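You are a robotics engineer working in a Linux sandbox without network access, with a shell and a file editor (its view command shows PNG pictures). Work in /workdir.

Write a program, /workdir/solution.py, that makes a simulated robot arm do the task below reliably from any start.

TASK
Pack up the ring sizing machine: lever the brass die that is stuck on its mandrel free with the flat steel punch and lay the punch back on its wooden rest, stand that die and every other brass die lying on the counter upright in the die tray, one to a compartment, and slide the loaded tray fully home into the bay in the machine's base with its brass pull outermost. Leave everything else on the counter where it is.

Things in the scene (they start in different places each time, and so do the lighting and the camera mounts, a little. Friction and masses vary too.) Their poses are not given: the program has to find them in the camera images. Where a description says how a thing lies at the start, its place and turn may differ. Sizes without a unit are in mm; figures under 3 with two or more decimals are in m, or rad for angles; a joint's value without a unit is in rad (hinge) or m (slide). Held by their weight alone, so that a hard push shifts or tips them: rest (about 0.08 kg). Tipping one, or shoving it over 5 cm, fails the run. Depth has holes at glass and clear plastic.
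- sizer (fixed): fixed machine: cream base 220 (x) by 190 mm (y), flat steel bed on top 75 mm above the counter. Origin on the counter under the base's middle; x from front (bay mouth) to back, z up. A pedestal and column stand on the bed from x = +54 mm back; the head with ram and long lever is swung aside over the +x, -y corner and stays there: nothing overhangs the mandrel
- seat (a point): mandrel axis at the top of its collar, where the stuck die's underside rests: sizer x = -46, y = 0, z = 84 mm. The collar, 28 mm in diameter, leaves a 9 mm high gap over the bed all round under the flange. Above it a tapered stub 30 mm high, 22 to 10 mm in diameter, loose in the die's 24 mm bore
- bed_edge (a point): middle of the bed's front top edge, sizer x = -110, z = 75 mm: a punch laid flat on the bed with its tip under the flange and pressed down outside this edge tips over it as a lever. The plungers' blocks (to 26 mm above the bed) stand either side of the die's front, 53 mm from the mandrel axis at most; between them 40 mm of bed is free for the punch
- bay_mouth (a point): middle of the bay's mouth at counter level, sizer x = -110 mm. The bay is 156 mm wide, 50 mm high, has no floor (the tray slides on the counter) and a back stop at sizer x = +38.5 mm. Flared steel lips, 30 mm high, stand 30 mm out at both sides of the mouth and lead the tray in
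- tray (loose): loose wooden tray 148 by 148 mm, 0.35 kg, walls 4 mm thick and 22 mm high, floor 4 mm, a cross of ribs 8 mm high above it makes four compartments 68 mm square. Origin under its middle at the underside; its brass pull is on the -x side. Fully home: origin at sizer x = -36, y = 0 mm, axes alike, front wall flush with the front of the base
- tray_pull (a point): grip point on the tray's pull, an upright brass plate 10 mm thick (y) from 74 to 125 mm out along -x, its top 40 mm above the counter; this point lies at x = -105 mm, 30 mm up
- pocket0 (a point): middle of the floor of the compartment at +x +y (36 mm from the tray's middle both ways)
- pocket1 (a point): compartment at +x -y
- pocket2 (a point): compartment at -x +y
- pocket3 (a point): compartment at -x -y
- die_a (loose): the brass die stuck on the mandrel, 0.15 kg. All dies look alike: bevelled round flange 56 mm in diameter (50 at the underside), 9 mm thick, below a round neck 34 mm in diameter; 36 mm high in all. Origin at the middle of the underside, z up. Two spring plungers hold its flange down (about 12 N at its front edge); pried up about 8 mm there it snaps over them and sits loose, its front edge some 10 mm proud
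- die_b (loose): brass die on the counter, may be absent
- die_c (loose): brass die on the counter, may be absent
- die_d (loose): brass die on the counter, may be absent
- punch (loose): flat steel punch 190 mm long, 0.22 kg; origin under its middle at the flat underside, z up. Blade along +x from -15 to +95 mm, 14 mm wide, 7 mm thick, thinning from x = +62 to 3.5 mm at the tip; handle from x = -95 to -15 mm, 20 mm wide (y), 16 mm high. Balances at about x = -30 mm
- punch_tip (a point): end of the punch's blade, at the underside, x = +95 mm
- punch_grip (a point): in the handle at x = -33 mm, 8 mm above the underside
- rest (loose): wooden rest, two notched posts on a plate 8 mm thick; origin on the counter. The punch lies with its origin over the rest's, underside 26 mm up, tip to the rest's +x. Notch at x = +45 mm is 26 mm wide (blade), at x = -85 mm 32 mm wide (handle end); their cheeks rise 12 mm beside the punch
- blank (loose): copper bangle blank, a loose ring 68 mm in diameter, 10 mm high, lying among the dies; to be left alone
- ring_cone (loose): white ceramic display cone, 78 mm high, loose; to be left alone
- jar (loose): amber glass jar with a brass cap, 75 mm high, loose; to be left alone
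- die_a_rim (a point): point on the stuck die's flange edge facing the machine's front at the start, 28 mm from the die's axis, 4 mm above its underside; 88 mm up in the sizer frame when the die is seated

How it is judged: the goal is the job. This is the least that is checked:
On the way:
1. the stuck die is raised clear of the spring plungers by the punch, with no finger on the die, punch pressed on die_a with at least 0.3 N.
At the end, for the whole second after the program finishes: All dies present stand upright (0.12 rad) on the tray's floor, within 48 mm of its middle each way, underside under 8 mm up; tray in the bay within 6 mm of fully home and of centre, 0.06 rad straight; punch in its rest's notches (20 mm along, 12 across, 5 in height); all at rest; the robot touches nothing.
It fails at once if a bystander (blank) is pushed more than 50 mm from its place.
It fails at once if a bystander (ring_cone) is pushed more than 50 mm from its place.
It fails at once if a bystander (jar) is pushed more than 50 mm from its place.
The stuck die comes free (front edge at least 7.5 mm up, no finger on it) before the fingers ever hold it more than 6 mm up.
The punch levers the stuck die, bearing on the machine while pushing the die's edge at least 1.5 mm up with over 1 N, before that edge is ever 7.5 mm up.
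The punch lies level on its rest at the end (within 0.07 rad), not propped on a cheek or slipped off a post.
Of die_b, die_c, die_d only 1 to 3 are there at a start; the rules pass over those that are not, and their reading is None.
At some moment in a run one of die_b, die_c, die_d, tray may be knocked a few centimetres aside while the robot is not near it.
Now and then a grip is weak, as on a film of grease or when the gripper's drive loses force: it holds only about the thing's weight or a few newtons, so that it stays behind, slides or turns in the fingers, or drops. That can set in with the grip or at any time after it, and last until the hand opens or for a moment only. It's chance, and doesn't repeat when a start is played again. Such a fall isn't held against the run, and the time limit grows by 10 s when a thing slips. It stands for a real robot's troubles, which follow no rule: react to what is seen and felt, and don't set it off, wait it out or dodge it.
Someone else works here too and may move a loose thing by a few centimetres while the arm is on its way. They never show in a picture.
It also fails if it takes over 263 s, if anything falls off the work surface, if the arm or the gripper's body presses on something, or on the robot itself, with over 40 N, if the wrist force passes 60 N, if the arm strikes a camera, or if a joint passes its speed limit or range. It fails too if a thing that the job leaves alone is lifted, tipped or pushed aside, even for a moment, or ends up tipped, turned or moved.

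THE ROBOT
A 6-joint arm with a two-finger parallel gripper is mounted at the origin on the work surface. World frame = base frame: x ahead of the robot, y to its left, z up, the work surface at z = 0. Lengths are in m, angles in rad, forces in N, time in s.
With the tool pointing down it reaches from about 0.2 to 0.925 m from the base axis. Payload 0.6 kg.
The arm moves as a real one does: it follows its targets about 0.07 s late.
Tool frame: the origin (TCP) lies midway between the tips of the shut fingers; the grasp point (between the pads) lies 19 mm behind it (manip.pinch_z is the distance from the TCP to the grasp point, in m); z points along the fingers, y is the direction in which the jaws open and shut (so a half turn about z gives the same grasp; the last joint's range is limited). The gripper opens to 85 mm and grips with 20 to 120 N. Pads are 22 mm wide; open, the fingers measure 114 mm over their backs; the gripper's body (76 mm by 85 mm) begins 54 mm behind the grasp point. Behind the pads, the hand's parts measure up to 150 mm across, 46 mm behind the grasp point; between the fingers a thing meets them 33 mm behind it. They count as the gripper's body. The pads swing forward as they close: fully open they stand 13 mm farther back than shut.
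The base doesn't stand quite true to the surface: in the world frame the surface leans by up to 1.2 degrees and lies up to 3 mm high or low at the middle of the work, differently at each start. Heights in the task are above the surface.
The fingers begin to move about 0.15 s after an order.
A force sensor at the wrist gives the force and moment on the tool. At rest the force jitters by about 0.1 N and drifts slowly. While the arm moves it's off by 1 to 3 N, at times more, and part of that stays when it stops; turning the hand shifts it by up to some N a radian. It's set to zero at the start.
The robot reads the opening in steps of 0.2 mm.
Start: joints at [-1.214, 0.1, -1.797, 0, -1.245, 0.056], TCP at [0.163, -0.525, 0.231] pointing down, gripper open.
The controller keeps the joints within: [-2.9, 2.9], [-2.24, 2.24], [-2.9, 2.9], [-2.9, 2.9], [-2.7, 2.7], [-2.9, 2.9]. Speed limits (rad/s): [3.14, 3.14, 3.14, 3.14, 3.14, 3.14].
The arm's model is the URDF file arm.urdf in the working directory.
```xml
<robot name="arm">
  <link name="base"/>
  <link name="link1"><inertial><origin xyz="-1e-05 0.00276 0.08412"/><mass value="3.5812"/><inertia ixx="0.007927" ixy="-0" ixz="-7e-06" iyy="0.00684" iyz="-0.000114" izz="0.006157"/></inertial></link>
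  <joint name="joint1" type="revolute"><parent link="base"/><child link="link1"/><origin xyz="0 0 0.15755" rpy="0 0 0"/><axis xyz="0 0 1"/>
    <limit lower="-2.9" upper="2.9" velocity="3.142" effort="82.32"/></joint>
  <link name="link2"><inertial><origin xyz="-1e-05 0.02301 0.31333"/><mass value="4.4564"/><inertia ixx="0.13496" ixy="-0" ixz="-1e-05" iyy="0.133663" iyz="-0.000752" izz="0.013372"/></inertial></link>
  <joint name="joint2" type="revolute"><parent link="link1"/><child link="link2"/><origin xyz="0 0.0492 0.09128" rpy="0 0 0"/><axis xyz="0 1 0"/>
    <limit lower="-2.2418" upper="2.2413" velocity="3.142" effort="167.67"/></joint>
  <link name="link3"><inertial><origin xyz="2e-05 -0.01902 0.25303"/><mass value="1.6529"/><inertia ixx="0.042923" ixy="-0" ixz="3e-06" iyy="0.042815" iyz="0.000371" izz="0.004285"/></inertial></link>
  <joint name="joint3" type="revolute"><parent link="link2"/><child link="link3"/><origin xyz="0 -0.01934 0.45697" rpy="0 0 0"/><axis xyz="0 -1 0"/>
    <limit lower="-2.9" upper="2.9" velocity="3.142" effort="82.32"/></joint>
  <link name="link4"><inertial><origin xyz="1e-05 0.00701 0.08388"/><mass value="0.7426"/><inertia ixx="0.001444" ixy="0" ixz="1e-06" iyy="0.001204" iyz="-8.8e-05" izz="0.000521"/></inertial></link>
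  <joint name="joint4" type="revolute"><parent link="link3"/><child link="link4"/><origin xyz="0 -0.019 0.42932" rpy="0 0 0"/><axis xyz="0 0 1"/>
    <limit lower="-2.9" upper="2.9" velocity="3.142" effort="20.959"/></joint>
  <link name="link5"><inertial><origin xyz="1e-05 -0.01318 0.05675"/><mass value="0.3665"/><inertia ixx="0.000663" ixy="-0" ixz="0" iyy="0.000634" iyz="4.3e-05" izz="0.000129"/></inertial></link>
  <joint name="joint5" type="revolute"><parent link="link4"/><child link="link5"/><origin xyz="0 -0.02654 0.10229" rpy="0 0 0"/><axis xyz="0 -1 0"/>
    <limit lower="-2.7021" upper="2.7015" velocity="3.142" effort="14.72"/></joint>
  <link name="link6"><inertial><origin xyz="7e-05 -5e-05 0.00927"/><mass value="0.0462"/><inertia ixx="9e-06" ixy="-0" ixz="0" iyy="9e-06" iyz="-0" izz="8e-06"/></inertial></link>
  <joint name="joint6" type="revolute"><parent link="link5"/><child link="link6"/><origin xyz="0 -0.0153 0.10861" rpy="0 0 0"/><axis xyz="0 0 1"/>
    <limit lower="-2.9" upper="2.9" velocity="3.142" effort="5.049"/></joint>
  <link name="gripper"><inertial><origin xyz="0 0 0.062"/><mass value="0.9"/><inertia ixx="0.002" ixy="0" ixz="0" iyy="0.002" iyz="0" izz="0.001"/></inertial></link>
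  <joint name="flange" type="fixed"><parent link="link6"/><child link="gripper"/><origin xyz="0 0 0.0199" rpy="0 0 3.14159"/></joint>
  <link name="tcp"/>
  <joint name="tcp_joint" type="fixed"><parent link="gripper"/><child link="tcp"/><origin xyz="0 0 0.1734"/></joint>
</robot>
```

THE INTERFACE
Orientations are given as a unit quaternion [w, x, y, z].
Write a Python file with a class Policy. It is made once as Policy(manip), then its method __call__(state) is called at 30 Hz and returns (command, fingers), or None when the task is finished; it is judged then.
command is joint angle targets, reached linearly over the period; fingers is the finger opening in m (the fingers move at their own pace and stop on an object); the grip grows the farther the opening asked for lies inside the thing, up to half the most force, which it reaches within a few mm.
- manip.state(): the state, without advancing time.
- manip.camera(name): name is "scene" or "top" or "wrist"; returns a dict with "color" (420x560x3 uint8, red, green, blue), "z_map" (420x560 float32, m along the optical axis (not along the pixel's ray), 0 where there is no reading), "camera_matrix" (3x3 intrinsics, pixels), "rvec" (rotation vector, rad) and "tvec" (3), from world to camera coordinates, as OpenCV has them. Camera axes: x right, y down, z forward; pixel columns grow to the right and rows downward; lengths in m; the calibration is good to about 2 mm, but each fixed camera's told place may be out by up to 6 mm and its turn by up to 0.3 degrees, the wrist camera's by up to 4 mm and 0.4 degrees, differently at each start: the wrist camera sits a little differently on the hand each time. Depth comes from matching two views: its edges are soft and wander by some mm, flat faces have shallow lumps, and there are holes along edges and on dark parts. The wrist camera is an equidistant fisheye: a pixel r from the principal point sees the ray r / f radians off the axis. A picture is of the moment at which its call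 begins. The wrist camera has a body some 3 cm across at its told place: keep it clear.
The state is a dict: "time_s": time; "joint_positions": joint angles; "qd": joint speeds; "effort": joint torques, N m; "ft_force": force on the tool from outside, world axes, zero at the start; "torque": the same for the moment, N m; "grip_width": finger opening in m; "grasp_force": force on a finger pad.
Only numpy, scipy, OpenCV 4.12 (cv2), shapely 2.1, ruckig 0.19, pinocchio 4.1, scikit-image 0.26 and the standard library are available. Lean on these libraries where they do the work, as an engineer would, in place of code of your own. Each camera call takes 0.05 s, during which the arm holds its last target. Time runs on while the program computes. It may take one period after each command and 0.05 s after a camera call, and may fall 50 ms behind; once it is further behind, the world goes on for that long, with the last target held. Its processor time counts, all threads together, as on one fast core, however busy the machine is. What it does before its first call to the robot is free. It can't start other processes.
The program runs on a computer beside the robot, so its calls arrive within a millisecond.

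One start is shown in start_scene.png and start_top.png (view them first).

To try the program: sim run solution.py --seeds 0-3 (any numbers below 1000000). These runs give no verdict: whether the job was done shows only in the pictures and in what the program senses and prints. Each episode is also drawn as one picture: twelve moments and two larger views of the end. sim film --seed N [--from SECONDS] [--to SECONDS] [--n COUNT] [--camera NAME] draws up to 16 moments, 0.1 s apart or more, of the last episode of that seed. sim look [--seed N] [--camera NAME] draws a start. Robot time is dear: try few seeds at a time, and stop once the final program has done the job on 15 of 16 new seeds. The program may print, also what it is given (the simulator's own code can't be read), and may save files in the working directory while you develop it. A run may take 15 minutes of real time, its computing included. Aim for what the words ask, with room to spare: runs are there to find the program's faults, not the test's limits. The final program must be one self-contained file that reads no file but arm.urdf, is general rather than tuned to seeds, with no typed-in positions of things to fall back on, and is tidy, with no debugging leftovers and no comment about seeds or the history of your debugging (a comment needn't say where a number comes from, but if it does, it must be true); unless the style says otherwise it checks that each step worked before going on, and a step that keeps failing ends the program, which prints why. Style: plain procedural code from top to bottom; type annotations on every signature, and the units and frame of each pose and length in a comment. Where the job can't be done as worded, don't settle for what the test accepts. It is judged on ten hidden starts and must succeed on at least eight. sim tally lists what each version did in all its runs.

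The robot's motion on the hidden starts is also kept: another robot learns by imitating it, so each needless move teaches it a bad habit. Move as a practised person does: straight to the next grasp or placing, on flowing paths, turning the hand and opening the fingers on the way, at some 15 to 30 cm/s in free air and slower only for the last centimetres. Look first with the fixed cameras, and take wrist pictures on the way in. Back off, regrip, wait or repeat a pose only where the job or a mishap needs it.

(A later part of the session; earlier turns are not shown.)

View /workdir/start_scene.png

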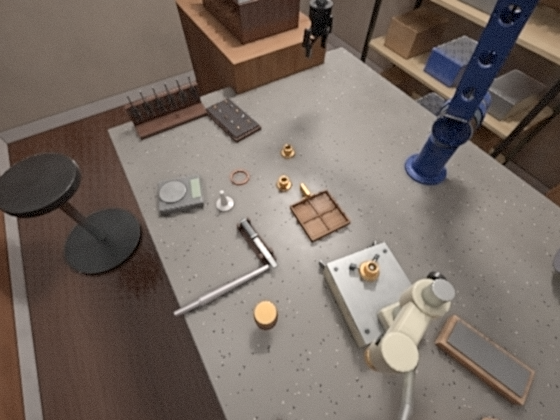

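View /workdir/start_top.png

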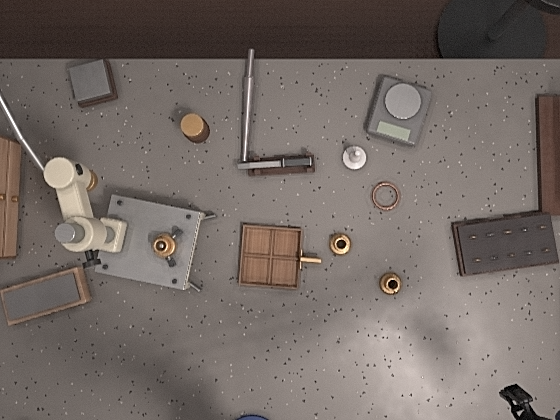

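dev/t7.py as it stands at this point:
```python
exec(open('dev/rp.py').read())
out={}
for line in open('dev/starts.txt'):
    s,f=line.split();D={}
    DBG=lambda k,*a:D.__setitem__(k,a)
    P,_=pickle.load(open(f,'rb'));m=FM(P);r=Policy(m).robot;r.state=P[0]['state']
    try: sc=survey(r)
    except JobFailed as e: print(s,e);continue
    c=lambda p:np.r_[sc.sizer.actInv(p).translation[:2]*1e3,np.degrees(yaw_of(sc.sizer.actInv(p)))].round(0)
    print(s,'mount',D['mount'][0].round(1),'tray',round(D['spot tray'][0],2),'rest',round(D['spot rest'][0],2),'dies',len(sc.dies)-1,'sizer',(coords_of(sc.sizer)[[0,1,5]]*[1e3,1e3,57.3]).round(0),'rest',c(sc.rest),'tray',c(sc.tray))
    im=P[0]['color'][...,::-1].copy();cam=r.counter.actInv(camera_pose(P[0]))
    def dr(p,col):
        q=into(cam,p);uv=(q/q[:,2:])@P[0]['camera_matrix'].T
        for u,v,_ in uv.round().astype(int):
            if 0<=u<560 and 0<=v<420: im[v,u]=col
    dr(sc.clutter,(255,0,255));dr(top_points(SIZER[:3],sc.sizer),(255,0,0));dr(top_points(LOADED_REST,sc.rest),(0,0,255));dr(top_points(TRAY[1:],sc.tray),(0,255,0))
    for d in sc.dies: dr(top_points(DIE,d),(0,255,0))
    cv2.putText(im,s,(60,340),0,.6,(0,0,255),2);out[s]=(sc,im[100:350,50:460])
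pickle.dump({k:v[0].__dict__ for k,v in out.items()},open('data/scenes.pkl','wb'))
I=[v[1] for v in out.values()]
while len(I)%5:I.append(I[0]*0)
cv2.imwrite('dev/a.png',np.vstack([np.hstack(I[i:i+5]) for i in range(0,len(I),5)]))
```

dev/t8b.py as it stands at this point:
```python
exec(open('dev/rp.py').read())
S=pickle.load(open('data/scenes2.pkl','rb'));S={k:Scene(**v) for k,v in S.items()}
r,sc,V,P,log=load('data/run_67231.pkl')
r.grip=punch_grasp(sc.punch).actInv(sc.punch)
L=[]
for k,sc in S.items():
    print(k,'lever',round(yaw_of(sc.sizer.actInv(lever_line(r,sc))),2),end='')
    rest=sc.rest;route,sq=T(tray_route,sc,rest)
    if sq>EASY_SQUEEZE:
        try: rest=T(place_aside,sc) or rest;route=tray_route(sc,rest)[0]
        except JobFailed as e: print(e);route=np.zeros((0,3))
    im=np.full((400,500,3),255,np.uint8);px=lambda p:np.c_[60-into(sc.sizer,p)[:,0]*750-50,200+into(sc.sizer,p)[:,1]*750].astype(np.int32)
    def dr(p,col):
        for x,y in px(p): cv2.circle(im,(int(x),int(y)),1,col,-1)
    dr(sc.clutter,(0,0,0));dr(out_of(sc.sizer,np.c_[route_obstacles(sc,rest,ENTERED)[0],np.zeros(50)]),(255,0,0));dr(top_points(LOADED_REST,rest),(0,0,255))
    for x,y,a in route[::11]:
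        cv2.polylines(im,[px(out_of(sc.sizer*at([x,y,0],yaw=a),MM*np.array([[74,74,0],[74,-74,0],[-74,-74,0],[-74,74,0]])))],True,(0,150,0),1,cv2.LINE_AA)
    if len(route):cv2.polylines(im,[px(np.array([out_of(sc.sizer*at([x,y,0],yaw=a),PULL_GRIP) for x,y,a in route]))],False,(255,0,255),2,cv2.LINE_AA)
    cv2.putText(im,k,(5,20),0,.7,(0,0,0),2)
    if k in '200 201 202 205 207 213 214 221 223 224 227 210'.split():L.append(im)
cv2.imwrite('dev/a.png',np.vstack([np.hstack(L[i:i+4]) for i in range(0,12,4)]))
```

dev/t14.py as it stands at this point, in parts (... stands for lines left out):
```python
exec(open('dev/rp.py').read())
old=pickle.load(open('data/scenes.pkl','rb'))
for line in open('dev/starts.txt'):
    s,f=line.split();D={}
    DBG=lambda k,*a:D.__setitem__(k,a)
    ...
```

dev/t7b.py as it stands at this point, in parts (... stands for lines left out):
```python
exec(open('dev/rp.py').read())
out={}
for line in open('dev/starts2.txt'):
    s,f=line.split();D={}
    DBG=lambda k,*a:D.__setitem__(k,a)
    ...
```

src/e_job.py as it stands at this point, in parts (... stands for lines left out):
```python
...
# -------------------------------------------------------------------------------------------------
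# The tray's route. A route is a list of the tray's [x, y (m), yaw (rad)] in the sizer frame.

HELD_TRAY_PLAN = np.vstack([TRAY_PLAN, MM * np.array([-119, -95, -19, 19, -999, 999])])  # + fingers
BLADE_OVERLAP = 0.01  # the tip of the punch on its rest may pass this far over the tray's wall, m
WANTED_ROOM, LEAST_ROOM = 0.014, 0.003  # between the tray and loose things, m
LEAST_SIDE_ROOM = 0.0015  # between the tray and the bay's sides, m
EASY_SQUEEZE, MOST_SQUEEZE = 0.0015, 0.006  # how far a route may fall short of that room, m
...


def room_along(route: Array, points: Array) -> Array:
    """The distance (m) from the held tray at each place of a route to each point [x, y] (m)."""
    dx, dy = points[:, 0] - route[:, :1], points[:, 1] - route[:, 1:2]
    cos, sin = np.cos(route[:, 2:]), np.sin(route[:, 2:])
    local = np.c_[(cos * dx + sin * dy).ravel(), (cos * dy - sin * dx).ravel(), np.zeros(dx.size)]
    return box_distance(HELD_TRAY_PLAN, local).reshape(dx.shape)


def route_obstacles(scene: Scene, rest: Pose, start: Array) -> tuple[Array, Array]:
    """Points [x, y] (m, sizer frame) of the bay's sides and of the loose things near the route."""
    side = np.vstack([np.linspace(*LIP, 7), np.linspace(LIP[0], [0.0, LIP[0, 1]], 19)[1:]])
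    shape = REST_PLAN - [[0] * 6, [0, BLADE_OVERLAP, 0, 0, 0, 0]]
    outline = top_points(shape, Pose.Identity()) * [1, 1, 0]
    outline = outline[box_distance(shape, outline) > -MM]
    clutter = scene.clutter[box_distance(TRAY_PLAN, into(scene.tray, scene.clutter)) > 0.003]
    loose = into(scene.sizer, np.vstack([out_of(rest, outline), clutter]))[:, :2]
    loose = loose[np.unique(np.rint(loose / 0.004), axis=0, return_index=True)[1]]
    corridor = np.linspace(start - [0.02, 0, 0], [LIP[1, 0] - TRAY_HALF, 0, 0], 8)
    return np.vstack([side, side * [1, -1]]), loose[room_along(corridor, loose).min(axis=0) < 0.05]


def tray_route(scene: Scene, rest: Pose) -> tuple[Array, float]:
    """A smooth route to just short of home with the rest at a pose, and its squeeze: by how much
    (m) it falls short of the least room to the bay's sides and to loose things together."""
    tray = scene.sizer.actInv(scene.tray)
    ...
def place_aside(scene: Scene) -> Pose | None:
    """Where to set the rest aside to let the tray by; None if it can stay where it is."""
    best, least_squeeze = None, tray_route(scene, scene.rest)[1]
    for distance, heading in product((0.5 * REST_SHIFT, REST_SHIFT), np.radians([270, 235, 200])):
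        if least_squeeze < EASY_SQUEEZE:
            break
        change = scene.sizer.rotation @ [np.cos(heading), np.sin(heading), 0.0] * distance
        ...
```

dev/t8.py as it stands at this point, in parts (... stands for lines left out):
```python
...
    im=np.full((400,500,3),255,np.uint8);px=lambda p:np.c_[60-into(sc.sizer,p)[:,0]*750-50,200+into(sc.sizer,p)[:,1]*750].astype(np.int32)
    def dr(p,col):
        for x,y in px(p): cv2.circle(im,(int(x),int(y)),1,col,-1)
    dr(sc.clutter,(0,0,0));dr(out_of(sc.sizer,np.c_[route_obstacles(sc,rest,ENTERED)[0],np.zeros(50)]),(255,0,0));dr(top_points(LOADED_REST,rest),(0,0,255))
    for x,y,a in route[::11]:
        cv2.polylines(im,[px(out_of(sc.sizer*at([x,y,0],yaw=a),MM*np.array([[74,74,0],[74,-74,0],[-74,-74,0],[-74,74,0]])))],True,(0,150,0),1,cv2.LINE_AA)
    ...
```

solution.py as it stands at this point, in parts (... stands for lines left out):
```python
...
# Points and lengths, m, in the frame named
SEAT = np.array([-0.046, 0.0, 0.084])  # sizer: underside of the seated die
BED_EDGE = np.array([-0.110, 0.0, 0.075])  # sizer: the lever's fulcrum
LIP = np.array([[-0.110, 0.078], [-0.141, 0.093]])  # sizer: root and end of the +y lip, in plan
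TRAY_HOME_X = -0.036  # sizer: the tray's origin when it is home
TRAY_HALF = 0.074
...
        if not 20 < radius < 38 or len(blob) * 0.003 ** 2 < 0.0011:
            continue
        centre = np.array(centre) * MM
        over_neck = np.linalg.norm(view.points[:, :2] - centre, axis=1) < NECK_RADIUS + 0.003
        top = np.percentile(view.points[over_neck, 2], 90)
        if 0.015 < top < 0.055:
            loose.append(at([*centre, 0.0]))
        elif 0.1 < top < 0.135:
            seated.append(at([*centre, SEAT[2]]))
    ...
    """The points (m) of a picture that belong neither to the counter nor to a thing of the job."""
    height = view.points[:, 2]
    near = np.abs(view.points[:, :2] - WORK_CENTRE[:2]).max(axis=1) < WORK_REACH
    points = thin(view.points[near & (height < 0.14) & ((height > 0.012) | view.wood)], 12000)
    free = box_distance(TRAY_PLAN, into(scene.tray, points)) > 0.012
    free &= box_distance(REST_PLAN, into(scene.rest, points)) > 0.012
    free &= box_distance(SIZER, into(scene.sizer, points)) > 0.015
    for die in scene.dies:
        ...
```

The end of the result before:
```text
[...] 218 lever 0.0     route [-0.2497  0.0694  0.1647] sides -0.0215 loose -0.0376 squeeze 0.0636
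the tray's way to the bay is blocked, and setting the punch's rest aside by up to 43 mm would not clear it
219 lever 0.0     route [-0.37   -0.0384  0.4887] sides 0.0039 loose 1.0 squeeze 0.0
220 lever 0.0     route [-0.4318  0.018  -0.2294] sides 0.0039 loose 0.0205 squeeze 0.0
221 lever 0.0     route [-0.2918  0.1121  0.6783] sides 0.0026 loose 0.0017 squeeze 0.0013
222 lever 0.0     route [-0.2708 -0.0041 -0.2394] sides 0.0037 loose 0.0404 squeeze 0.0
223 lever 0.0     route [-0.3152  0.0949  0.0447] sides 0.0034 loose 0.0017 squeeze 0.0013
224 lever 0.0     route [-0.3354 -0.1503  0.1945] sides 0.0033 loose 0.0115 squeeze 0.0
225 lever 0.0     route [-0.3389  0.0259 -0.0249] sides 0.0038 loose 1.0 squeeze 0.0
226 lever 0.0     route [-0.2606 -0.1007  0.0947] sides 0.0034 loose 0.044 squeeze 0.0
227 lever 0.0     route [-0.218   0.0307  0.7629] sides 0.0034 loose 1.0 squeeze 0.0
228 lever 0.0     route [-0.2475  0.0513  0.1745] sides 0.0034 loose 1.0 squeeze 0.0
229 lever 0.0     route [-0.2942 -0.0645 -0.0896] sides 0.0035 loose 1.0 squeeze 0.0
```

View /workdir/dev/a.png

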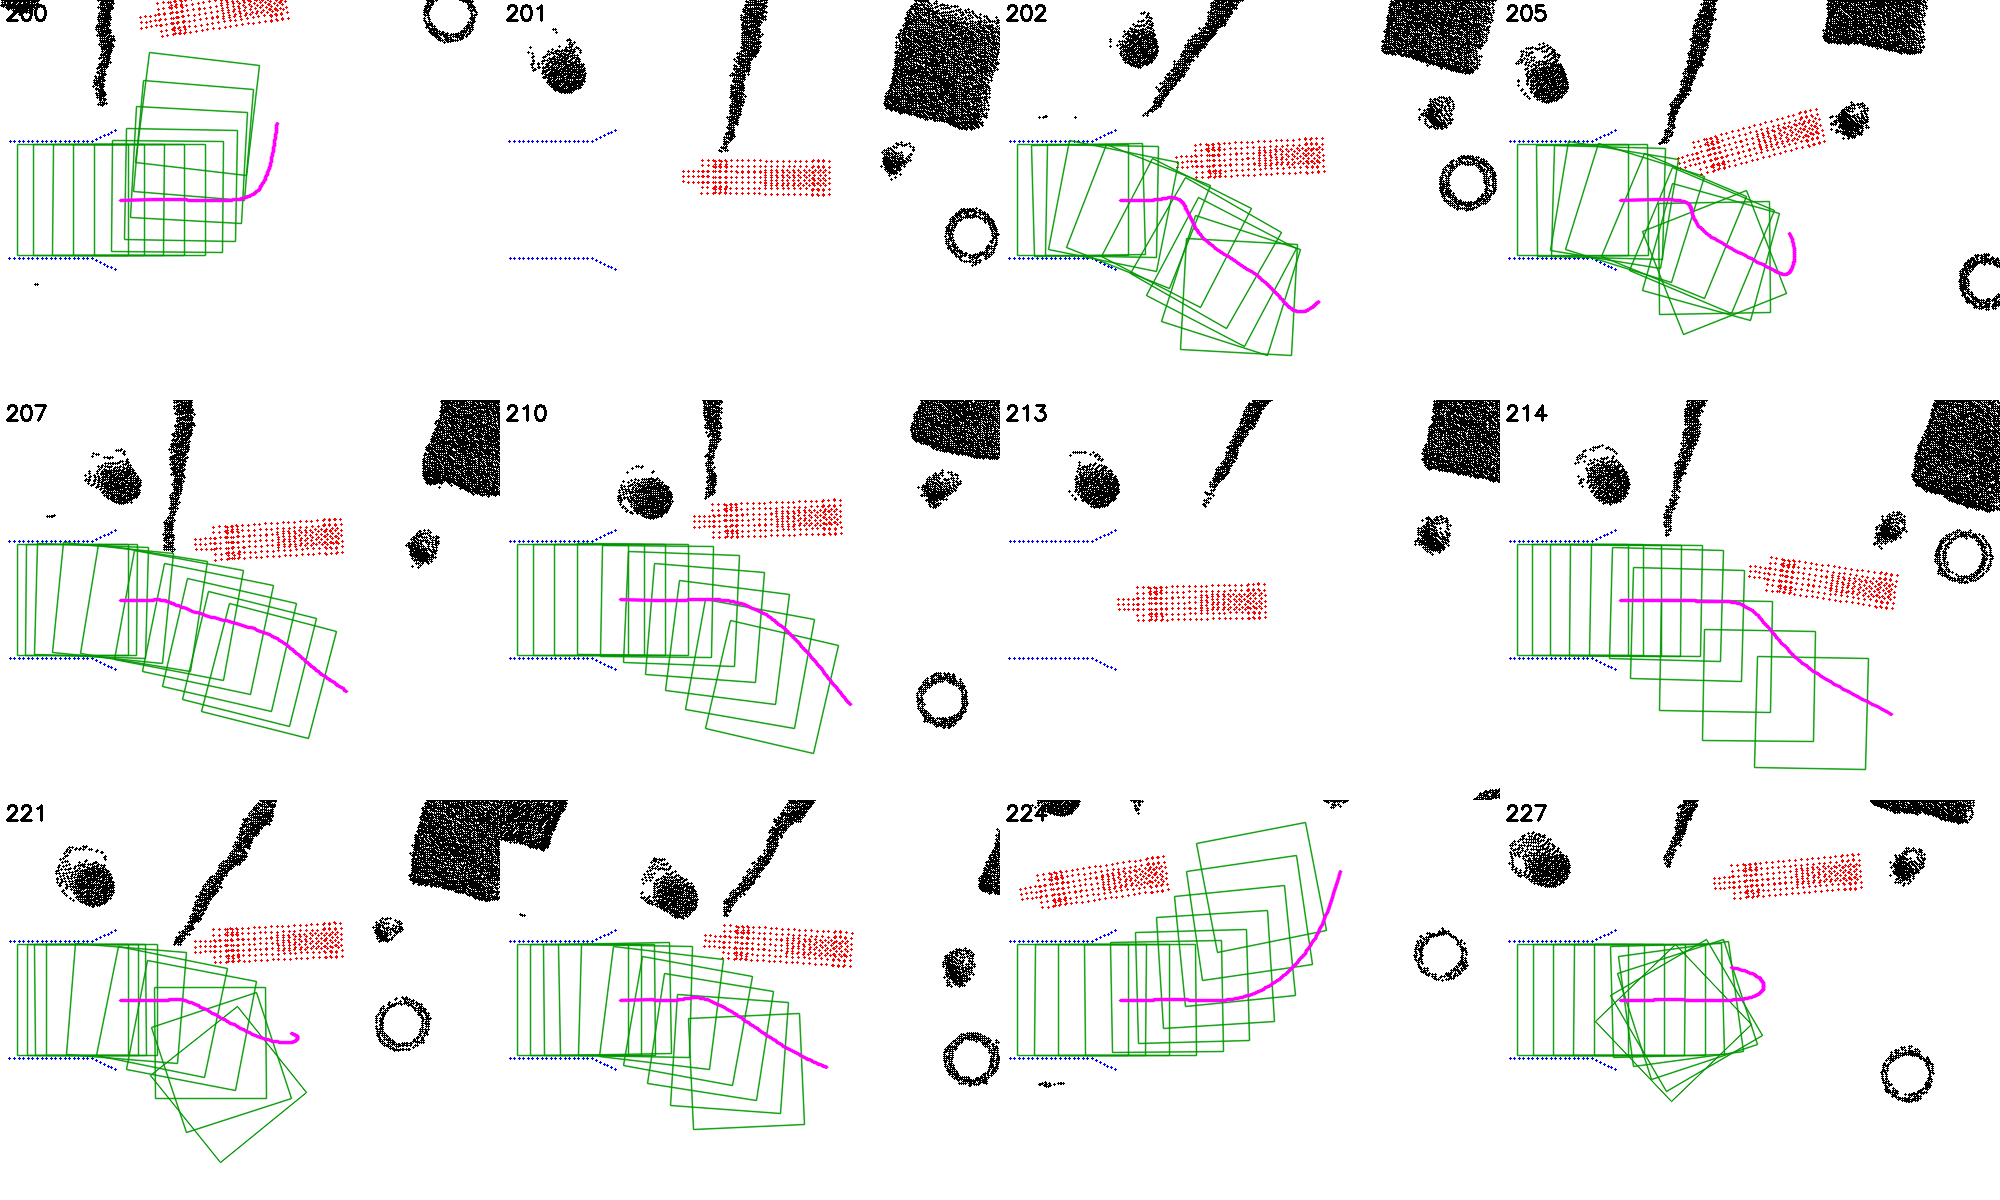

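```bash
cd /workdir && cat > dev/t15.py <<'E'
exec(open('dev/rp.py').read())
DBG=lambda *a:0
for line in list(open('dev/starts.txt'))+list(open('dev/starts2.txt')):
    s,f=line.split()
    P=pickle.load(open(f,'rb'))[0];m=FM(P);r=Policy(m).robot;r.state=P[0]['state'];sc=survey(r);v=r.unaligned;o=[]
    for d in sc.dies[1:]:
        R=np.linalg.norm(v.points[:,:2]-d.translation[:2],axis=1);z=v.points[:,2]
        o.append(f"b{v.brass[R<.024].mean():.2f} h{(z[(R>.03)&(R<.04)]>.012).mean():.2f}")
    c=sc.clutter[box_distance(TRAY_PLAN,into(sc.tray,sc.clutter))<0.03]
    print(s,*o,sep=' | ',end='');print('   near tray',len(c),(into(sc.tray,c)*1e3).round()[::max(1,len(c)//3)].tolist() if len(c) else '')
E
python dev/t15.py
```

```text
4 | b0.86 h0.00 | b0.96 h0.00 | b0.84 h0.01   near tray 0 
5 | b0.88 h0.00   near tray 0 
6 | b0.90 h0.00 | b0.87 h0.00 | b0.89 h0.00   near tray 0 
7 | b0.90 h0.00 | b0.88 h0.00   near tray 0 
8 | b0.88 h0.00   near tray 0 
9 | b0.88 h0.00   near tray 0 
10 | b0.95 h0.00 | b0.95 h0.00 | b0.95 h0.00   near tray 0 
11 | b0.87 h0.00 | b0.71 h0.00 | b0.93 h0.00   near tray 0 
12 | b0.79 h0.00   near tray 3 [[-103.0, -82.0, 6.0], [-103.0, -77.0, 4.0], [-104.0, -75.0, 4.0]]
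13 | b0.96 h0.00   near tray 0 
14 | b0.89 h0.00 | b0.87 h0.00   near tray 0 
15 | b0.89 h0.00   near tray 0 
16 | b0.74 h0.00 | b0.76 h0.00 | b0.66 h0.00   near tray 0 
17 | b0.96 h0.00 | b0.93 h0.00   near tray 0 
18 | b0.85 h0.00   near tray 0 
19 | b0.82 h0.00 | b0.86 h0.00 | b0.78 h0.00   near tray 0 
20 | b0.89 h0.00 | b0.76 h0.00   near tray 0 
21 | b0.87 h0.00   near tray 0 
22 | b0.89 h0.00 | b0.92 h0.00   near tray 0 
23 | b0.78 h0.00 | b0.80 h0.00 | b0.91 h0.00   near tray 0 
24 | b0.90 h0.00   near tray 0 
25 | b0.92 h0.00   near tray 0 
26 | b0.94 h0.00 | b0.97 h0.00 | b0.90 h0.00   near tray 0 
27 | b0.92 h0.00   near tray 0 
28 | b0.84 h0.00   near tray 0 
29 | b0.91 h0.00   near tray 5 [[-155.0, -2.0, 0.0], [-155.0, 0.0, 3.0], [-155.0, 3.0, 4.0], [-153.0, 6.0, 2.0], [-153.0, 8.0, 4.0]]
30 | b0.74 h0.00   near tray 0 
31 | b0.89 h0.00 | b0.79 h0.00   near tray 0 
32 | b0.92 h0.00 | b0.90 h0.00   near tray 0 
33 | b0.95 h0.00   near tray 0 
103 | b0.89 h0.00   near tray 0 
1 | b0.93 h0.00 | b0.93 h0.00   near tray 0 
200 | b0.87 h0.00 | b0.82 h0.00 | b0.90 h0.00   near tray 0 
201 | b0.76 h0.00 | b0.69 h0.00   near tray 0 
202 | b0.94 h0.00 | b0.96 h0.00   near tray 0 
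203 | b0.84 h0.00   near tray 0 
204 | b0.89 h0.00 | b0.86 h0.00 | b0.90 h0.00   near tray 0 
205 | b0.81 h0.00   near tray 0 
206 | b0.91 h0.00 | b0.95 h0.00 | b0.91 h0.00   near tray 0 
207 | b0.80 h0.00 | b0.82 h0.00 | b0.79 h0.00   near tray 0 
208 | b0.96 h0.00   near tray 3 [[-117.0, 19.0, 17.0], [-122.0, 20.0, 17.0], [-117.0, 21.0, 14.0]]
209 | b0.90 h0.00   near tray 0 
210 | b0.74 h0.00 | b0.88 h0.00 | b0.86 h0.00   near tray 0 
211 | b0.90 h0.00 | b0.86 h0.00 | b0.89 h0.00   near tray 0 
212 | b0.93 h0.00   near tray 0 
213 | b0.93 h0.00 | b0.95 h0.01 | b0.96 h0.00   near tray 0 
214 | b0.88 h0.00 | b0.88 h0.00   near tray 0 
215 | b0.88 h0.00 | b0.92 h0.00   near tray 0 
216 | b0.92 h0.00 | b0.88 h0.00 | b0.37 h0.50   near tray 0 
217 | b0.84 h0.00 | b0.84 h0.00 | b0.81 h0.00   near tray 0 
218 | b0.88 h0.00   near tray 5 [[89.0, -66.0, -1.0], [87.0, -60.0, 3.0], [87.0, -58.0, -0.0], [87.0, -55.0, 3.0], [88.0, -50.0, 1.0]]
219 | b0.84 h0.00   near tray 0 
220 | b0.90 h0.00 | b0.86 h0.00 | b0.85 h0.00   near tray 3 [[-103.0, 69.0, 2.0], [-103.0, 72.0, 6.0], [-104.0, 77.0, 6.0]]
221 | b0.89 h0.00   near tray 0 
222 | b0.92 h0.00 | b0.93 h0.00 | b0.92 h0.00   near tray 0 
223 | b0.94 h0.00   near tray 0 
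224 | b0.93 h0.00   near tray 0 
225 | b0.91 h0.00 | b0.92 h0.00   near tray 0 
226 | b0.87 h0.00   near tray 0 
227 | b0.95 h0.00 | b0.96 h0.00   near tray 0 
228 | b0.90 h0.00   near tray 0 
229 | b0.90 h0.00 | b0.92 h0.00   near tray 0
```

```bash
cd /workdir && cat > dev/t16.py <<'E'
exec(open('dev/rp.py').read())
DBG=lambda *a:0
r,sc,V,P,log=load('data/run_116006.pkl')
m=FM(P);r2=Policy(m).robot;r2.state=P[0]['state'];s2=survey(r2)
t=s2.clutter;t=t[(t[:,2]>.04)&(np.linalg.norm(t[:,:2]-out_of(sc.rest,np.array([-.2,0,0]))[:2],axis=1)<.09)]
for v in (r2.unaligned,V(len(P)-1)):
    k=np.linalg.norm(v.points[:,:2]-t[t[:,2].argmax(),:2],axis=1)<.03;p=v.points[k];c=p[p[:,2]>p[:,2].max()-.01,:2].mean(0)
    R=np.linalg.norm(v.points[:,:2]-c,axis=1)
    print([(a,round(1e3*np.median(v.points[(R>a*MM)&(R<a*MM+.004),2]),1)) for a in range(0,40,4)])
v=r2.unaligned;b=v.points[(abs(v.points[:,0]-.35)<.1)&(abs(v.points[:,1])<.3)];print(np.percentile(b[:,2],[50,90,99,99.9])*1e3)
E
python dev/t16.py
```

```text
[(0, np.float64(61.7)), (4, np.float64(45.9)), (8, np.float64(26.6)), (12, np.float64(18.5)), (16, np.float64(12.0)), (20, np.float64(8.7)), (24, np.float64(6.7)), (28, np.float64(2.1)), (32, np.float64(0.9)), (36, np.float64(-0.4))]
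[(0, np.float64(76.4)), (4, np.float64(64.8)), (8, np.float64(31.4)), (12, np.float64(12.2)), (16, np.float64(10.6)), (20, np.float64(9.7)), (24, np.float64(8.4)), (28, np.float64(0.7)), (32, np.float64(0.1)), (36, np.float64(-0.0))]
[ 0.1711  6.1255 69.5495 77.055 ]
```

```bash
cd /workdir && python - <<'E'
exec(open('dev/ed.py').read())
sub('c','''    points = thin(view.points[near & (height < 0.14) & ((height > 0.012) | view.wood)], 12000)
    free = box_distance(TRAY_PLAN, into(scene.tray, points)) > 0.012
''','''    raised = (height > 0.012) | view.wood
    low = near & ~raised & (height > 0.005)  # noise, unless it is the foot of something tall
    raised[low] = cKDTree(view.points[near & (height > 0.04), :2]).query(
        view.points[low, :2], distance_upper_bound=0.025)[0] < np.inf
    points = thin(view.points[near & raised & (height < 0.14)], 12000)
    free = box_distance(TRAY_PLAN, into(scene.tray, points)) > 0.02
''')
sub('c','''        over_neck = np.linalg.norm(view.points[:, :2] - centre, axis=1) < NECK_RADIUS + 0.003
        top = np.percentile(view.points[over_neck, 2], 90)
        if 0.015 < top < 0.055:
''','''        away = np.linalg.norm(view.points[:, :2] - centre, axis=1)
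        top = np.percentile(view.points[away < NECK_RADIUS + 0.003, 2], 90)
        around = np.percentile(view.points[(away > 0.03) & (away < 0.04), 2], 80)
        if 0.015 < top < 0.055 and around < 0.012:
''')
sub('e','''HELD_TRAY_PLAN = np.vstack([TRAY_PLAN, MM * np.array([-119, -95, -19, 19, -999, 999])])  # + fingers
BLADE_OVERLAP = 0.01  # the tip of the punch on its rest may pass this far over the tray's wall, m
''','''HELD_TRAY = MM * np.array([  # tray frame: walls, the dies' necks, pull, fingers
    [-74, 74, -74, 74, -999, 22], [-60, 60, -60, 60, -999, 999], [-125, -74, -5, 5, -999, 999],
    [-119, -95, -19, 19, -999, 999]])
RESTING_BLADE = MM * np.array([[70, 95, -7, 7, 26, 33]])  # rest frame; the walls pass under it
''')
sub('e','''to each point [x, y] (m)."""''','''to each point (m)."""''')
sub('e','''    local = np.c_[(cos * dx + sin * dy).ravel(), (cos * dy - sin * dx).ravel(), np.zeros(dx.size)]
    return box_distance(HELD_TRAY_PLAN, local).reshape(dx.shape)
''','''    local = np.dstack([cos * dx + sin * dy, cos * dy - sin * dx, 0 * dx + points[:, 2]])
    return box_distance(HELD_TRAY, local.reshape(-1, 3)).reshape(dx.shape)
''')
s=open('src/e_job.py').read()
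a=s.index('def route_obstacles');b=s.index('def tray_route')
s=s[:a]+'''def route_obstacles(scene: Scene, rest: Pose, start: Array) -> tuple[Array, Array]:
    """Points (m, sizer frame) of the bay's sides and of the loose things near the route."""
    side = np.vstack([np.linspace(*LIP, 7), np.linspace(LIP[0], LIP[0] * [0, 1, 0], 19)[1:]])
    plate = top_points(REST[:1], Pose.Identity()) * [1, 1, 0]
    outline = out_of(rest, plate[box_distance(REST_PLAN[:1], plate) > -MM])
    clutter = scene.clutter[box_distance(TRAY_PLAN, into(scene.tray, scene.clutter)) > 0.003]
    loose = into(scene.sizer, np.vstack([outline, top_points(RESTING_BLADE, rest),
                                         clutter * [1, 1, 0]]))
    loose = loose[np.unique(np.rint(loose / 0.004), axis=0, return_index=True)[1]]
    corridor = np.linspace(start - [0.02, 0, 0], [LIP[1, 0] - TRAY_HALF, 0, 0], 8)
    near = room_along(corridor, loose).min(axis=0) < 0.05
    return np.vstack([side, side * [1, -1, 1]]), loose[near]


'''+s[b:]
open('src/e_job.py','w').write(s)
sub('a','''LIP = np.array([[-0.110, 0.078], [-0.141, 0.093]])  # sizer: root and end of the +y lip, in plan''','''LIP = np.array([[-0.110, 0.078, 0.0], [-0.141, 0.093, 0.0]])  # sizer: root and end of the +y lip''')
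sub('e','''    for distance, heading in product((0.5 * REST_SHIFT, REST_SHIFT), np.radians([270, 235, 200])):
''','''    headings = np.radians([270, 240, 210, 180])  # sizer frame: from sideways to straight out
    for distance, heading in product((0.5 * REST_SHIFT, REST_SHIFT), headings):
''')
E
sed -i 's/np.c_\[route_obstacles(sc,rest,ENTERED)\[0\],np.zeros(50)\]/route_obstacles(sc,rest,ENTERED)[0]/' dev/t8.py dev/t8b.py
python dev/t7.py | grep -v mount; python dev/t7b.py | grep "^216\|^218"; python dev/t8.py | grep -v "^ " | cut -c1-150 | grep -v "tray_route\|squeeze 0.0$";  python dev/t8b.py | cut -c1-150 | grep -v "tray_route\|squeeze 0.0$"
```

View /workdir/dev/a.png

```text
216 mount [-2.   2.3 -1.8  4.4] tray 0.81 rest 0.7 dies 2 sizer [539. 251.  89.] rest [-260. -156.    1.] tray [-385.   55.    7.]
218 mount [-2.   0.4 -1.2 -0.3] tray 0.74 rest 0.69 dies 1 sizer [600. 180.  87.] rest [-283. -112.    3.] tray [-250.   69.    9.]
2.22045e-16          -1           0

4 lever 0.0     route [-0.251   0.1131  0.0945] sides 0.001 loose 0.0019 squeeze 0.0016
7 lever 0.0     route [-0.3661  0.1441  0.2193] sides -0.0022 loose -0.0041 squeeze 0.0108
place_aside 1256ms
8 lever 0.0     route [-0.2928  0.0752 -0.2942] sides -0.0016 loose -0.0001 squeeze 0.0062
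place_aside 282ms
9 lever -0.24     route [-0.4225  0.1207 -0.723 ] sides -0.022 loose -0.022 squeeze 0.0485
the tray's way to the bay is blocked, and setting the punch's rest aside by up to 43 mm would not clear it
1 lever -0.08     route [-0.2592  0.1261 -0.2317] sides -0.0104 loose -0.0126 squeeze 0.0275
place_aside 1480ms
     mount [ 2.5658 -2.062  -0.3459  3.5792]
     spot tray 0.8508 1
     spot rest 0.6876 functools.partial(<function match_plan at 0x7fbc8b0940e0>, array([[ 0.9703, -0.8139, -0.0176],
       [ 0.9683, -0.7982, -0.0188],
       [ 0.9653, -0.7966, -0.0113],
       ...,
       [ 0.0601, -0.6205,  0.0055],
       [ 0.0622, -0.6199,  0.0122],
       [ 0.064 , -0.6198,  0.018 ]], shape=(175619, 3)), array([-0.0176, -0.0188, -0.0113, ...,  0.0055,  0.0122,  0.018 ], shape=(175619,)), array([[
       [-0.092, -0.078, -0.023,  0.023,  0.   ,  0.026],
       [ 0.038,  0.052, -0.021,  0.021,  0.   ,  0.026],
       [-0.092, -0.078,  0.016,  0.023,  0.   ,  0.038],
       [-0.092, -0.078, -0.023, -0.016,  0.   ,  0.038],
       [ 0.038,  0.052,  0.013,  0.021,  0.   ,  0.038],
       [ 0.038,  0.052, -0.021, -0.013,  0.   ,  0.038],
       [-0.095, -0.015, -0.01 ,  0.01 ,  0.026,  0.042],
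       [-0.015,  0.062, -0.007,  0.007,  0.026,  0.033],
       [ 0.062,  0.095, -0.007,  0.007,  0.026,  0.031],
       [-0.1  ,  0.07 , -0.022,  0.022,  0.   ,  0.028]]))   R =
2.22045e-16          -1           0
          1 2.22045e-16           0
          0           0           1
  p =   0.66 -0.055      0

     survey [619. 229.  91.] [660. -55.  90.] [500. -31.  78.] [619. 183.   0.] [ 527. -294.    0.] [ 411. -301.    0.]
     offset [  3.9 -10.5   0. ]
     rest 0.8368 0.9599 [-0.1  0.3] -0.0151
     punch on rest 0.9388 [ 1.2 -0.4 -0.1] 0.0012 -0.0069
201 lever 0.0     route [-0.3645  0.177  -0.1694] sides -0.0018 loose -0.0035 squeeze 0.0098
     route [-0.3645  0.177  -0.1694] sides -0.001 loose -0.0056 squeeze 0.0111
     route [-0.3645  0.177  -0.1694] sides -0.0018 loose -0.0035 squeeze 0.0098
     route [-0.3645  0.177  -0.1694] sides -0.001 loose -0.0056 squeeze 0.0111
     route [-0.3645  0.177  -0.1694] sides 0.0005 loose -0.0018 squeeze 0.0058
     route [-0.3645  0.177  -0.1694] sides 0.0004 loose -0.003 squeeze 0.0071
     route [-0.3645  0.177  -0.1694] sides 0.002 loose -0.0014 squeeze 0.0044
     route [-0.3645  0.177  -0.1694] sides -0.0059 loose -0.0008 squeeze 0.0111
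place_aside 541ms
     route [-0.3645  0.177  -0.1694] sides 0.0005 loose -0.0018 squeeze 0.0058
     route [-0.3645  0.177  -0.1694] sides 0.0004 loose -0.003 squeeze 0.0071
202 lever -0.16     route [-0.305   0.1292 -0.0547] sides -0.0165 loose -0.0182 squeeze 0.0392
     route [-0.305   0.1292 -0.0547] sides -0.0179 loose -0.0168 squeeze 0.0393
     route [-0.305   0.1292 -0.0547] sides -0.0165 loose -0.0182 squeeze 0.0392
     route [-0.305   0.1292 -0.0547] sides -0.0179 loose -0.0168 squeeze 0.0393
     route [-0.305   0.1292 -0.0547] sides -0.0081 loose -0.0085 squeeze 0.0211
     route [-0.305   0.1292 -0.0547] sides -0.0078 loose -0.0108 squeeze 0.0231
     route [-0.305   0.1292 -0.0547] sides -0.0061 loose -0.0073 squeeze 0.0179
     route [-0.305   0.1292 -0.0547] sides -0.0059 loose -0.0082 squeeze 0.0186
     route [-0.305   0.1292 -0.0547] sides -0.0054 loose -0.0085 squeeze 0.0183
     route [-0.305   0.1292 -0.0547] sides -0.0075 loose -0.0108 squeeze 0.0228
     route [-0.305   0.1292 -0.0547] sides -0.0081 loose -0.0109 squeeze 0.0235
     route [-0.305   0.1292 -0.0547] sides -0.009 loose -0.0087 squeeze 0.0222
     route [-0.305   0.1292 -0.0547] sides -0.0022 loose -0.0035 squeeze 0.0102
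     route [-0.305   0.1292 -0.0547] sides -0.003 loose -0.0024 squeeze 0.0099
     route [-0.305   0.1292 -0.0547] sides -0.0003 loose -0.0021 squeeze 0.0069
     route [-0.305   0.1292 -0.0547] sides -0.0004 loose -0.0016 squeeze 0.0065
     route [-0.305   0.1292 -0.0547] sides -0.0003 loose -0.0028 squeeze 0.0076
     route [-0.305   0.1292 -0.0547] sides -0.0002 loose -0.0027 squeeze 0.0074
     route [-0.305   0.1292 -0.0547] sides -0.0039 loose -0.0038 squeeze 0.0122
     route [-0.305   0.1292 -0.0547] sides -0.0028 loose -0.0036 squeeze 0.0109
the tray's way to the bay is blocked, and setting the punch's rest aside by up to 43 mm would not clear it
204 lever 0.0     route [-0.3596 -0.0395 -0.3391] sides -0.0121 loose -0.0269 squeeze 0.0435
     route [-0.3596 -0.0395 -0.3391] sides -0.0084 loose -0.0243 squeeze 0.0371
     route [-0.3596 -0.0395 -0.3391] sides -0.0121 loose -0.0269 squeeze 0.0435
     route [-0.3596 -0.0395 -0.3391] sides -0.0084 loose -0.0243 squeeze 0.0371
     route [-0.3596 -0.0395 -0.3391] sides -0.0121 loose -0.0269 squeeze 0.0435
     route [-0.3596 -0.0395 -0.3391] sides -0.0084 loose -0.0243 squeeze 0.0371
     route [-0.3596 -0.0395 -0.3391] sides -0.0121 loose -0.0269 squeeze 0.0435
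     route [-0.3596 -0.0395 -0.3391] sides -0.0084 loose -0.0243 squeeze 0.0371
     route [-0.3596 -0.0395 -0.3391] sides -0.0121 loose -0.0269 squeeze 0.0435
     route [-0.3596 -0.0395 -0.3391] sides -0.0084 loose -0.0243 squeeze 0.0371
     route [-0.3596 -0.0395 -0.3391] sides -0.0121 loose -0.0269 squeeze 0.0435
     route [-0.3596 -0.0395 -0.3391] sides -0.0084 loose -0.0243 squeeze 0.0371
     route [-0.3596 -0.0395 -0.3391] sides -0.0121 loose -0.0269 squeeze 0.0435
     route [-0.3596 -0.0395 -0.3391] sides -0.0084 loose -0.0243 squeeze 0.0371
the tray's way to the bay is blocked, and setting the punch's rest aside by up to 43 mm would not clear it
205 lever 0.0     route [-0.2731  0.0834  0.374 ] sides -0.022 loose -0.022 squeeze 0.0485
     route [-0.2731  0.0834  0.374 ] sides -0.007 loose -0.022 squeeze 0.0335
     route [-0.2731  0.0834  0.374 ] sides -0.022 loose -0.022 squeeze 0.0485
     route [-0.2731  0.0834  0.374 ] sides -0.007 loose -0.022 squeeze 0.0335
     route [-0.2731  0.0834  0.374 ] sides -0.0042 loose -0.022 squeeze 0.0307
     route [-0.2731  0.0834  0.374 ] sides -0.0199 loose -0.022 squeeze 0.0464
     route [-0.2731  0.0834  0.374 ] sides -0.0045 loose -0.022 squeeze 0.031
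     route [-0.2731  0.0834  0.374 ] sides -0.0046 loose -0.022 squeeze 0.0311
     route [-0.2731  0.0834  0.374 ] sides -0.0036 loose -0.022 squeeze 0.0301
     route [-0.2731  0.0834  0.374 ] sides -0.0025 loose -0.022 squeeze 0.029
     route [-0.2731  0.0834  0.374 ] sides -0.0041 loose -0.022 squeeze 0.0306
     route [-0.2731  0.0834  0.374 ] sides -0.006 loose -0.022 squeeze 0.0325
the tray's way to the bay is blocked, and setting the punch's rest aside by up to 43 mm would not clear it
207 lever 0.0     route [-0.3451  0.0951 -0.2542] sides 0.0014 loose 0.003 squeeze 0.0001
213 lever 0.24     route [-0.4029  0.1288  0.0745] sides -0.0231 loose -0.0241 squeeze 0.0517
     route [-0.4029  0.1288  0.0745] sides -0.0312 loose -0.0298 squeeze 0.0655
     route [-0.4029  0.1288  0.0745] sides -0.0231 loose -0.0241 squeeze 0.0517
     route [-0.4029  0.1288  0.0745] sides -0.0312 loose -0.0298 squeeze 0.0655
     route [-0.4029  0.1288  0.0745] sides -0.0251 loose -0.028 squeeze 0.0577
     route [-0.4029  0.1288  0.0745] sides -0.022 loose -0.022 squeeze 0.0485
     route [-0.4029  0.1288  0.0745] sides -0.0232 loose -0.0275 squeeze 0.0553
     route [-0.4029  0.1288  0.0745] sides -0.0243 loose -0.0266 squeeze 0.0554
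     route [-0.4029  0.1288  0.0745] sides -0.0316 loose -0.022 squeeze 0.0581
     route [-0.4029  0.1288  0.0745] sides -0.0223 loose -0.022 squeeze 0.0488
     route [-0.4029  0.1288  0.0745] sides -0.0284 loose -0.0256 squeeze 0.0586
     route [-0.4029  0.1288  0.0745] sides -0.0288 loose -0.022 squeeze 0.0553
     route [-0.4029  0.1288  0.0745] sides -0.0226 loose -0.022 squeeze 0.0491
     route [-0.4029  0.1288  0.0745] sides -0.0229 loose -0.0147 squeeze 0.0422
     route [-0.4029  0.1288  0.0745] sides -0.0232 loose -0.0094 squeeze 0.037
     route [-0.4029  0.1288  0.0745] sides -0.0231 loose -0.0207 squeeze 0.0482
     route [-0.4029  0.1288  0.0745] sides -0.0236 loose -0.0155 squeeze 0.0437
     route [-0.4029  0.1288  0.0745] sides -0.0248 loose -0.0152 squeeze 0.0445
     route [-0.4029  0.1288  0.0745] sides -0.0253 loose -0.0189 squeeze 0.0487
     route [-0.4029  0.1288  0.0745] sides -0.0237 loose -0.0224 squeeze 0.0507
the tray's way to the bay is blocked, and setting the punch's rest aside by up to 43 mm would not clear it
214 lever 0.0     route [-0.402   0.1505 -0.02  ] sides -0.0072 loose -0.0059 squeeze 0.0175
     route [-0.402   0.1505 -0.02  ] sides -0.005 loose -0.0009 squeeze 0.0104
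     route [-0.402   0.1505 -0.02  ] sides -0.0072 loose -0.0059 squeeze 0.0175
     route [-0.402   0.1505 -0.02  ] sides -0.005 loose -0.0009 squeeze 0.0104
     route [-0.402   0.1505 -0.02  ] sides 0.0028 loose -0.0001 squeeze 0.0031
     route [-0.402   0.1505 -0.02  ] sides 0.003 loose -0.0002 squeeze 0.0032
     route [-0.402   0.1505 -0.02  ] sides 0.003 loose 0.002 squeeze 0.001
place_aside 342ms
     route [-0.402   0.1505 -0.02  ] sides 0.003 loose 0.002 squeeze 0.001
215 lever 0.0     route [-0.2792  0.0202 -0.1994] sides -0.0107 loose -0.0244 squeeze 0.0395
     route [-0.2792  0.0202 -0.1994] sides -0.0064 loose -0.022 squeeze 0.0329
     route [-0.2792  0.0202 -0.1994] sides -0.0107 loose -0.0244 squeeze 0.0395
     route [-0.2792  0.0202 -0.1994] sides -0.0064 loose -0.022 squeeze 0.0329
     route [-0.2792  0.0202 -0.1994] sides -0.0107 loose -0.0243 squeeze 0.0395
     route [-0.2792  0.0202 -0.1994] sides -0.0064 loose -0.022 squeeze 0.0329
     route [-0.2792  0.0202 -0.1994] sides -0.0107 loose -0.0243 squeeze 0.0395
     route [-0.2792  0.0202 -0.1994] sides -0.0064 loose -0.022 squeeze 0.0329
     route [-0.2792  0.0202 -0.1994] sides -0.0107 loose -0.0243 squeeze 0.0395
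     route [-0.2792  0.0202 -0.1994] sides -0.0064 loose -0.022 squeeze 0.0329
     route [-0.2792  0.0202 -0.1994] sides -0.0107 loose -0.0243 squeeze 0.0395
     route [-0.2792  0.0202 -0.1994] sides -0.0064 loose -0.022 squeeze 0.0329
     route [-0.2792  0.0202 -0.1994] sides -0.0107 loose -0.0243 squeeze 0.0395
     route [-0.2792  0.0202 -0.1994] sides -0.0064 loose -0.022 squeeze 0.0329
     route [-0.2792  0.0202 -0.1994] sides -0.0107 loose -0.0243 squeeze 0.0395
     route [-0.2792  0.0202 -0.1994] sides -0.0064 loose -0.022 squeeze 0.0329
     route [-0.2792  0.0202 -0.1994] sides -0.0107 loose -0.0243 squeeze 0.0395
     route [-0.2792  0.0202 -0.1994] sides -0.0064 loose -0.022 squeeze 0.0329
     route [-0.2792  0.0202 -0.1994] sides -0.0107 loose -0.0243 squeeze 0.0395
     route [-0.2792  0.0202 -0.1994] sides -0.0064 loose -0.022 squeeze 0.0329
the tray's way to the bay is blocked, and setting the punch's rest aside by up to 43 mm would not clear it
221 lever 0.0     route [-0.2918  0.1121  0.6783] sides 0.0026 loose 0.0017 squeeze 0.0013
223 lever 0.0     route [-0.3152  0.0949  0.0447] sides 0.0034 loose 0.0016 squeeze 0.0014
Traceback (most recent call last):
  File "/workdir/dev/t7.py", line 6, in <module>
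    P,_=pickle.load(open(f,'rb'));m=FM(P);r=Policy(m).robot;r.state=P[0]['state']
    ^^^
ValueError: too many values to unpack (expected 2)
```

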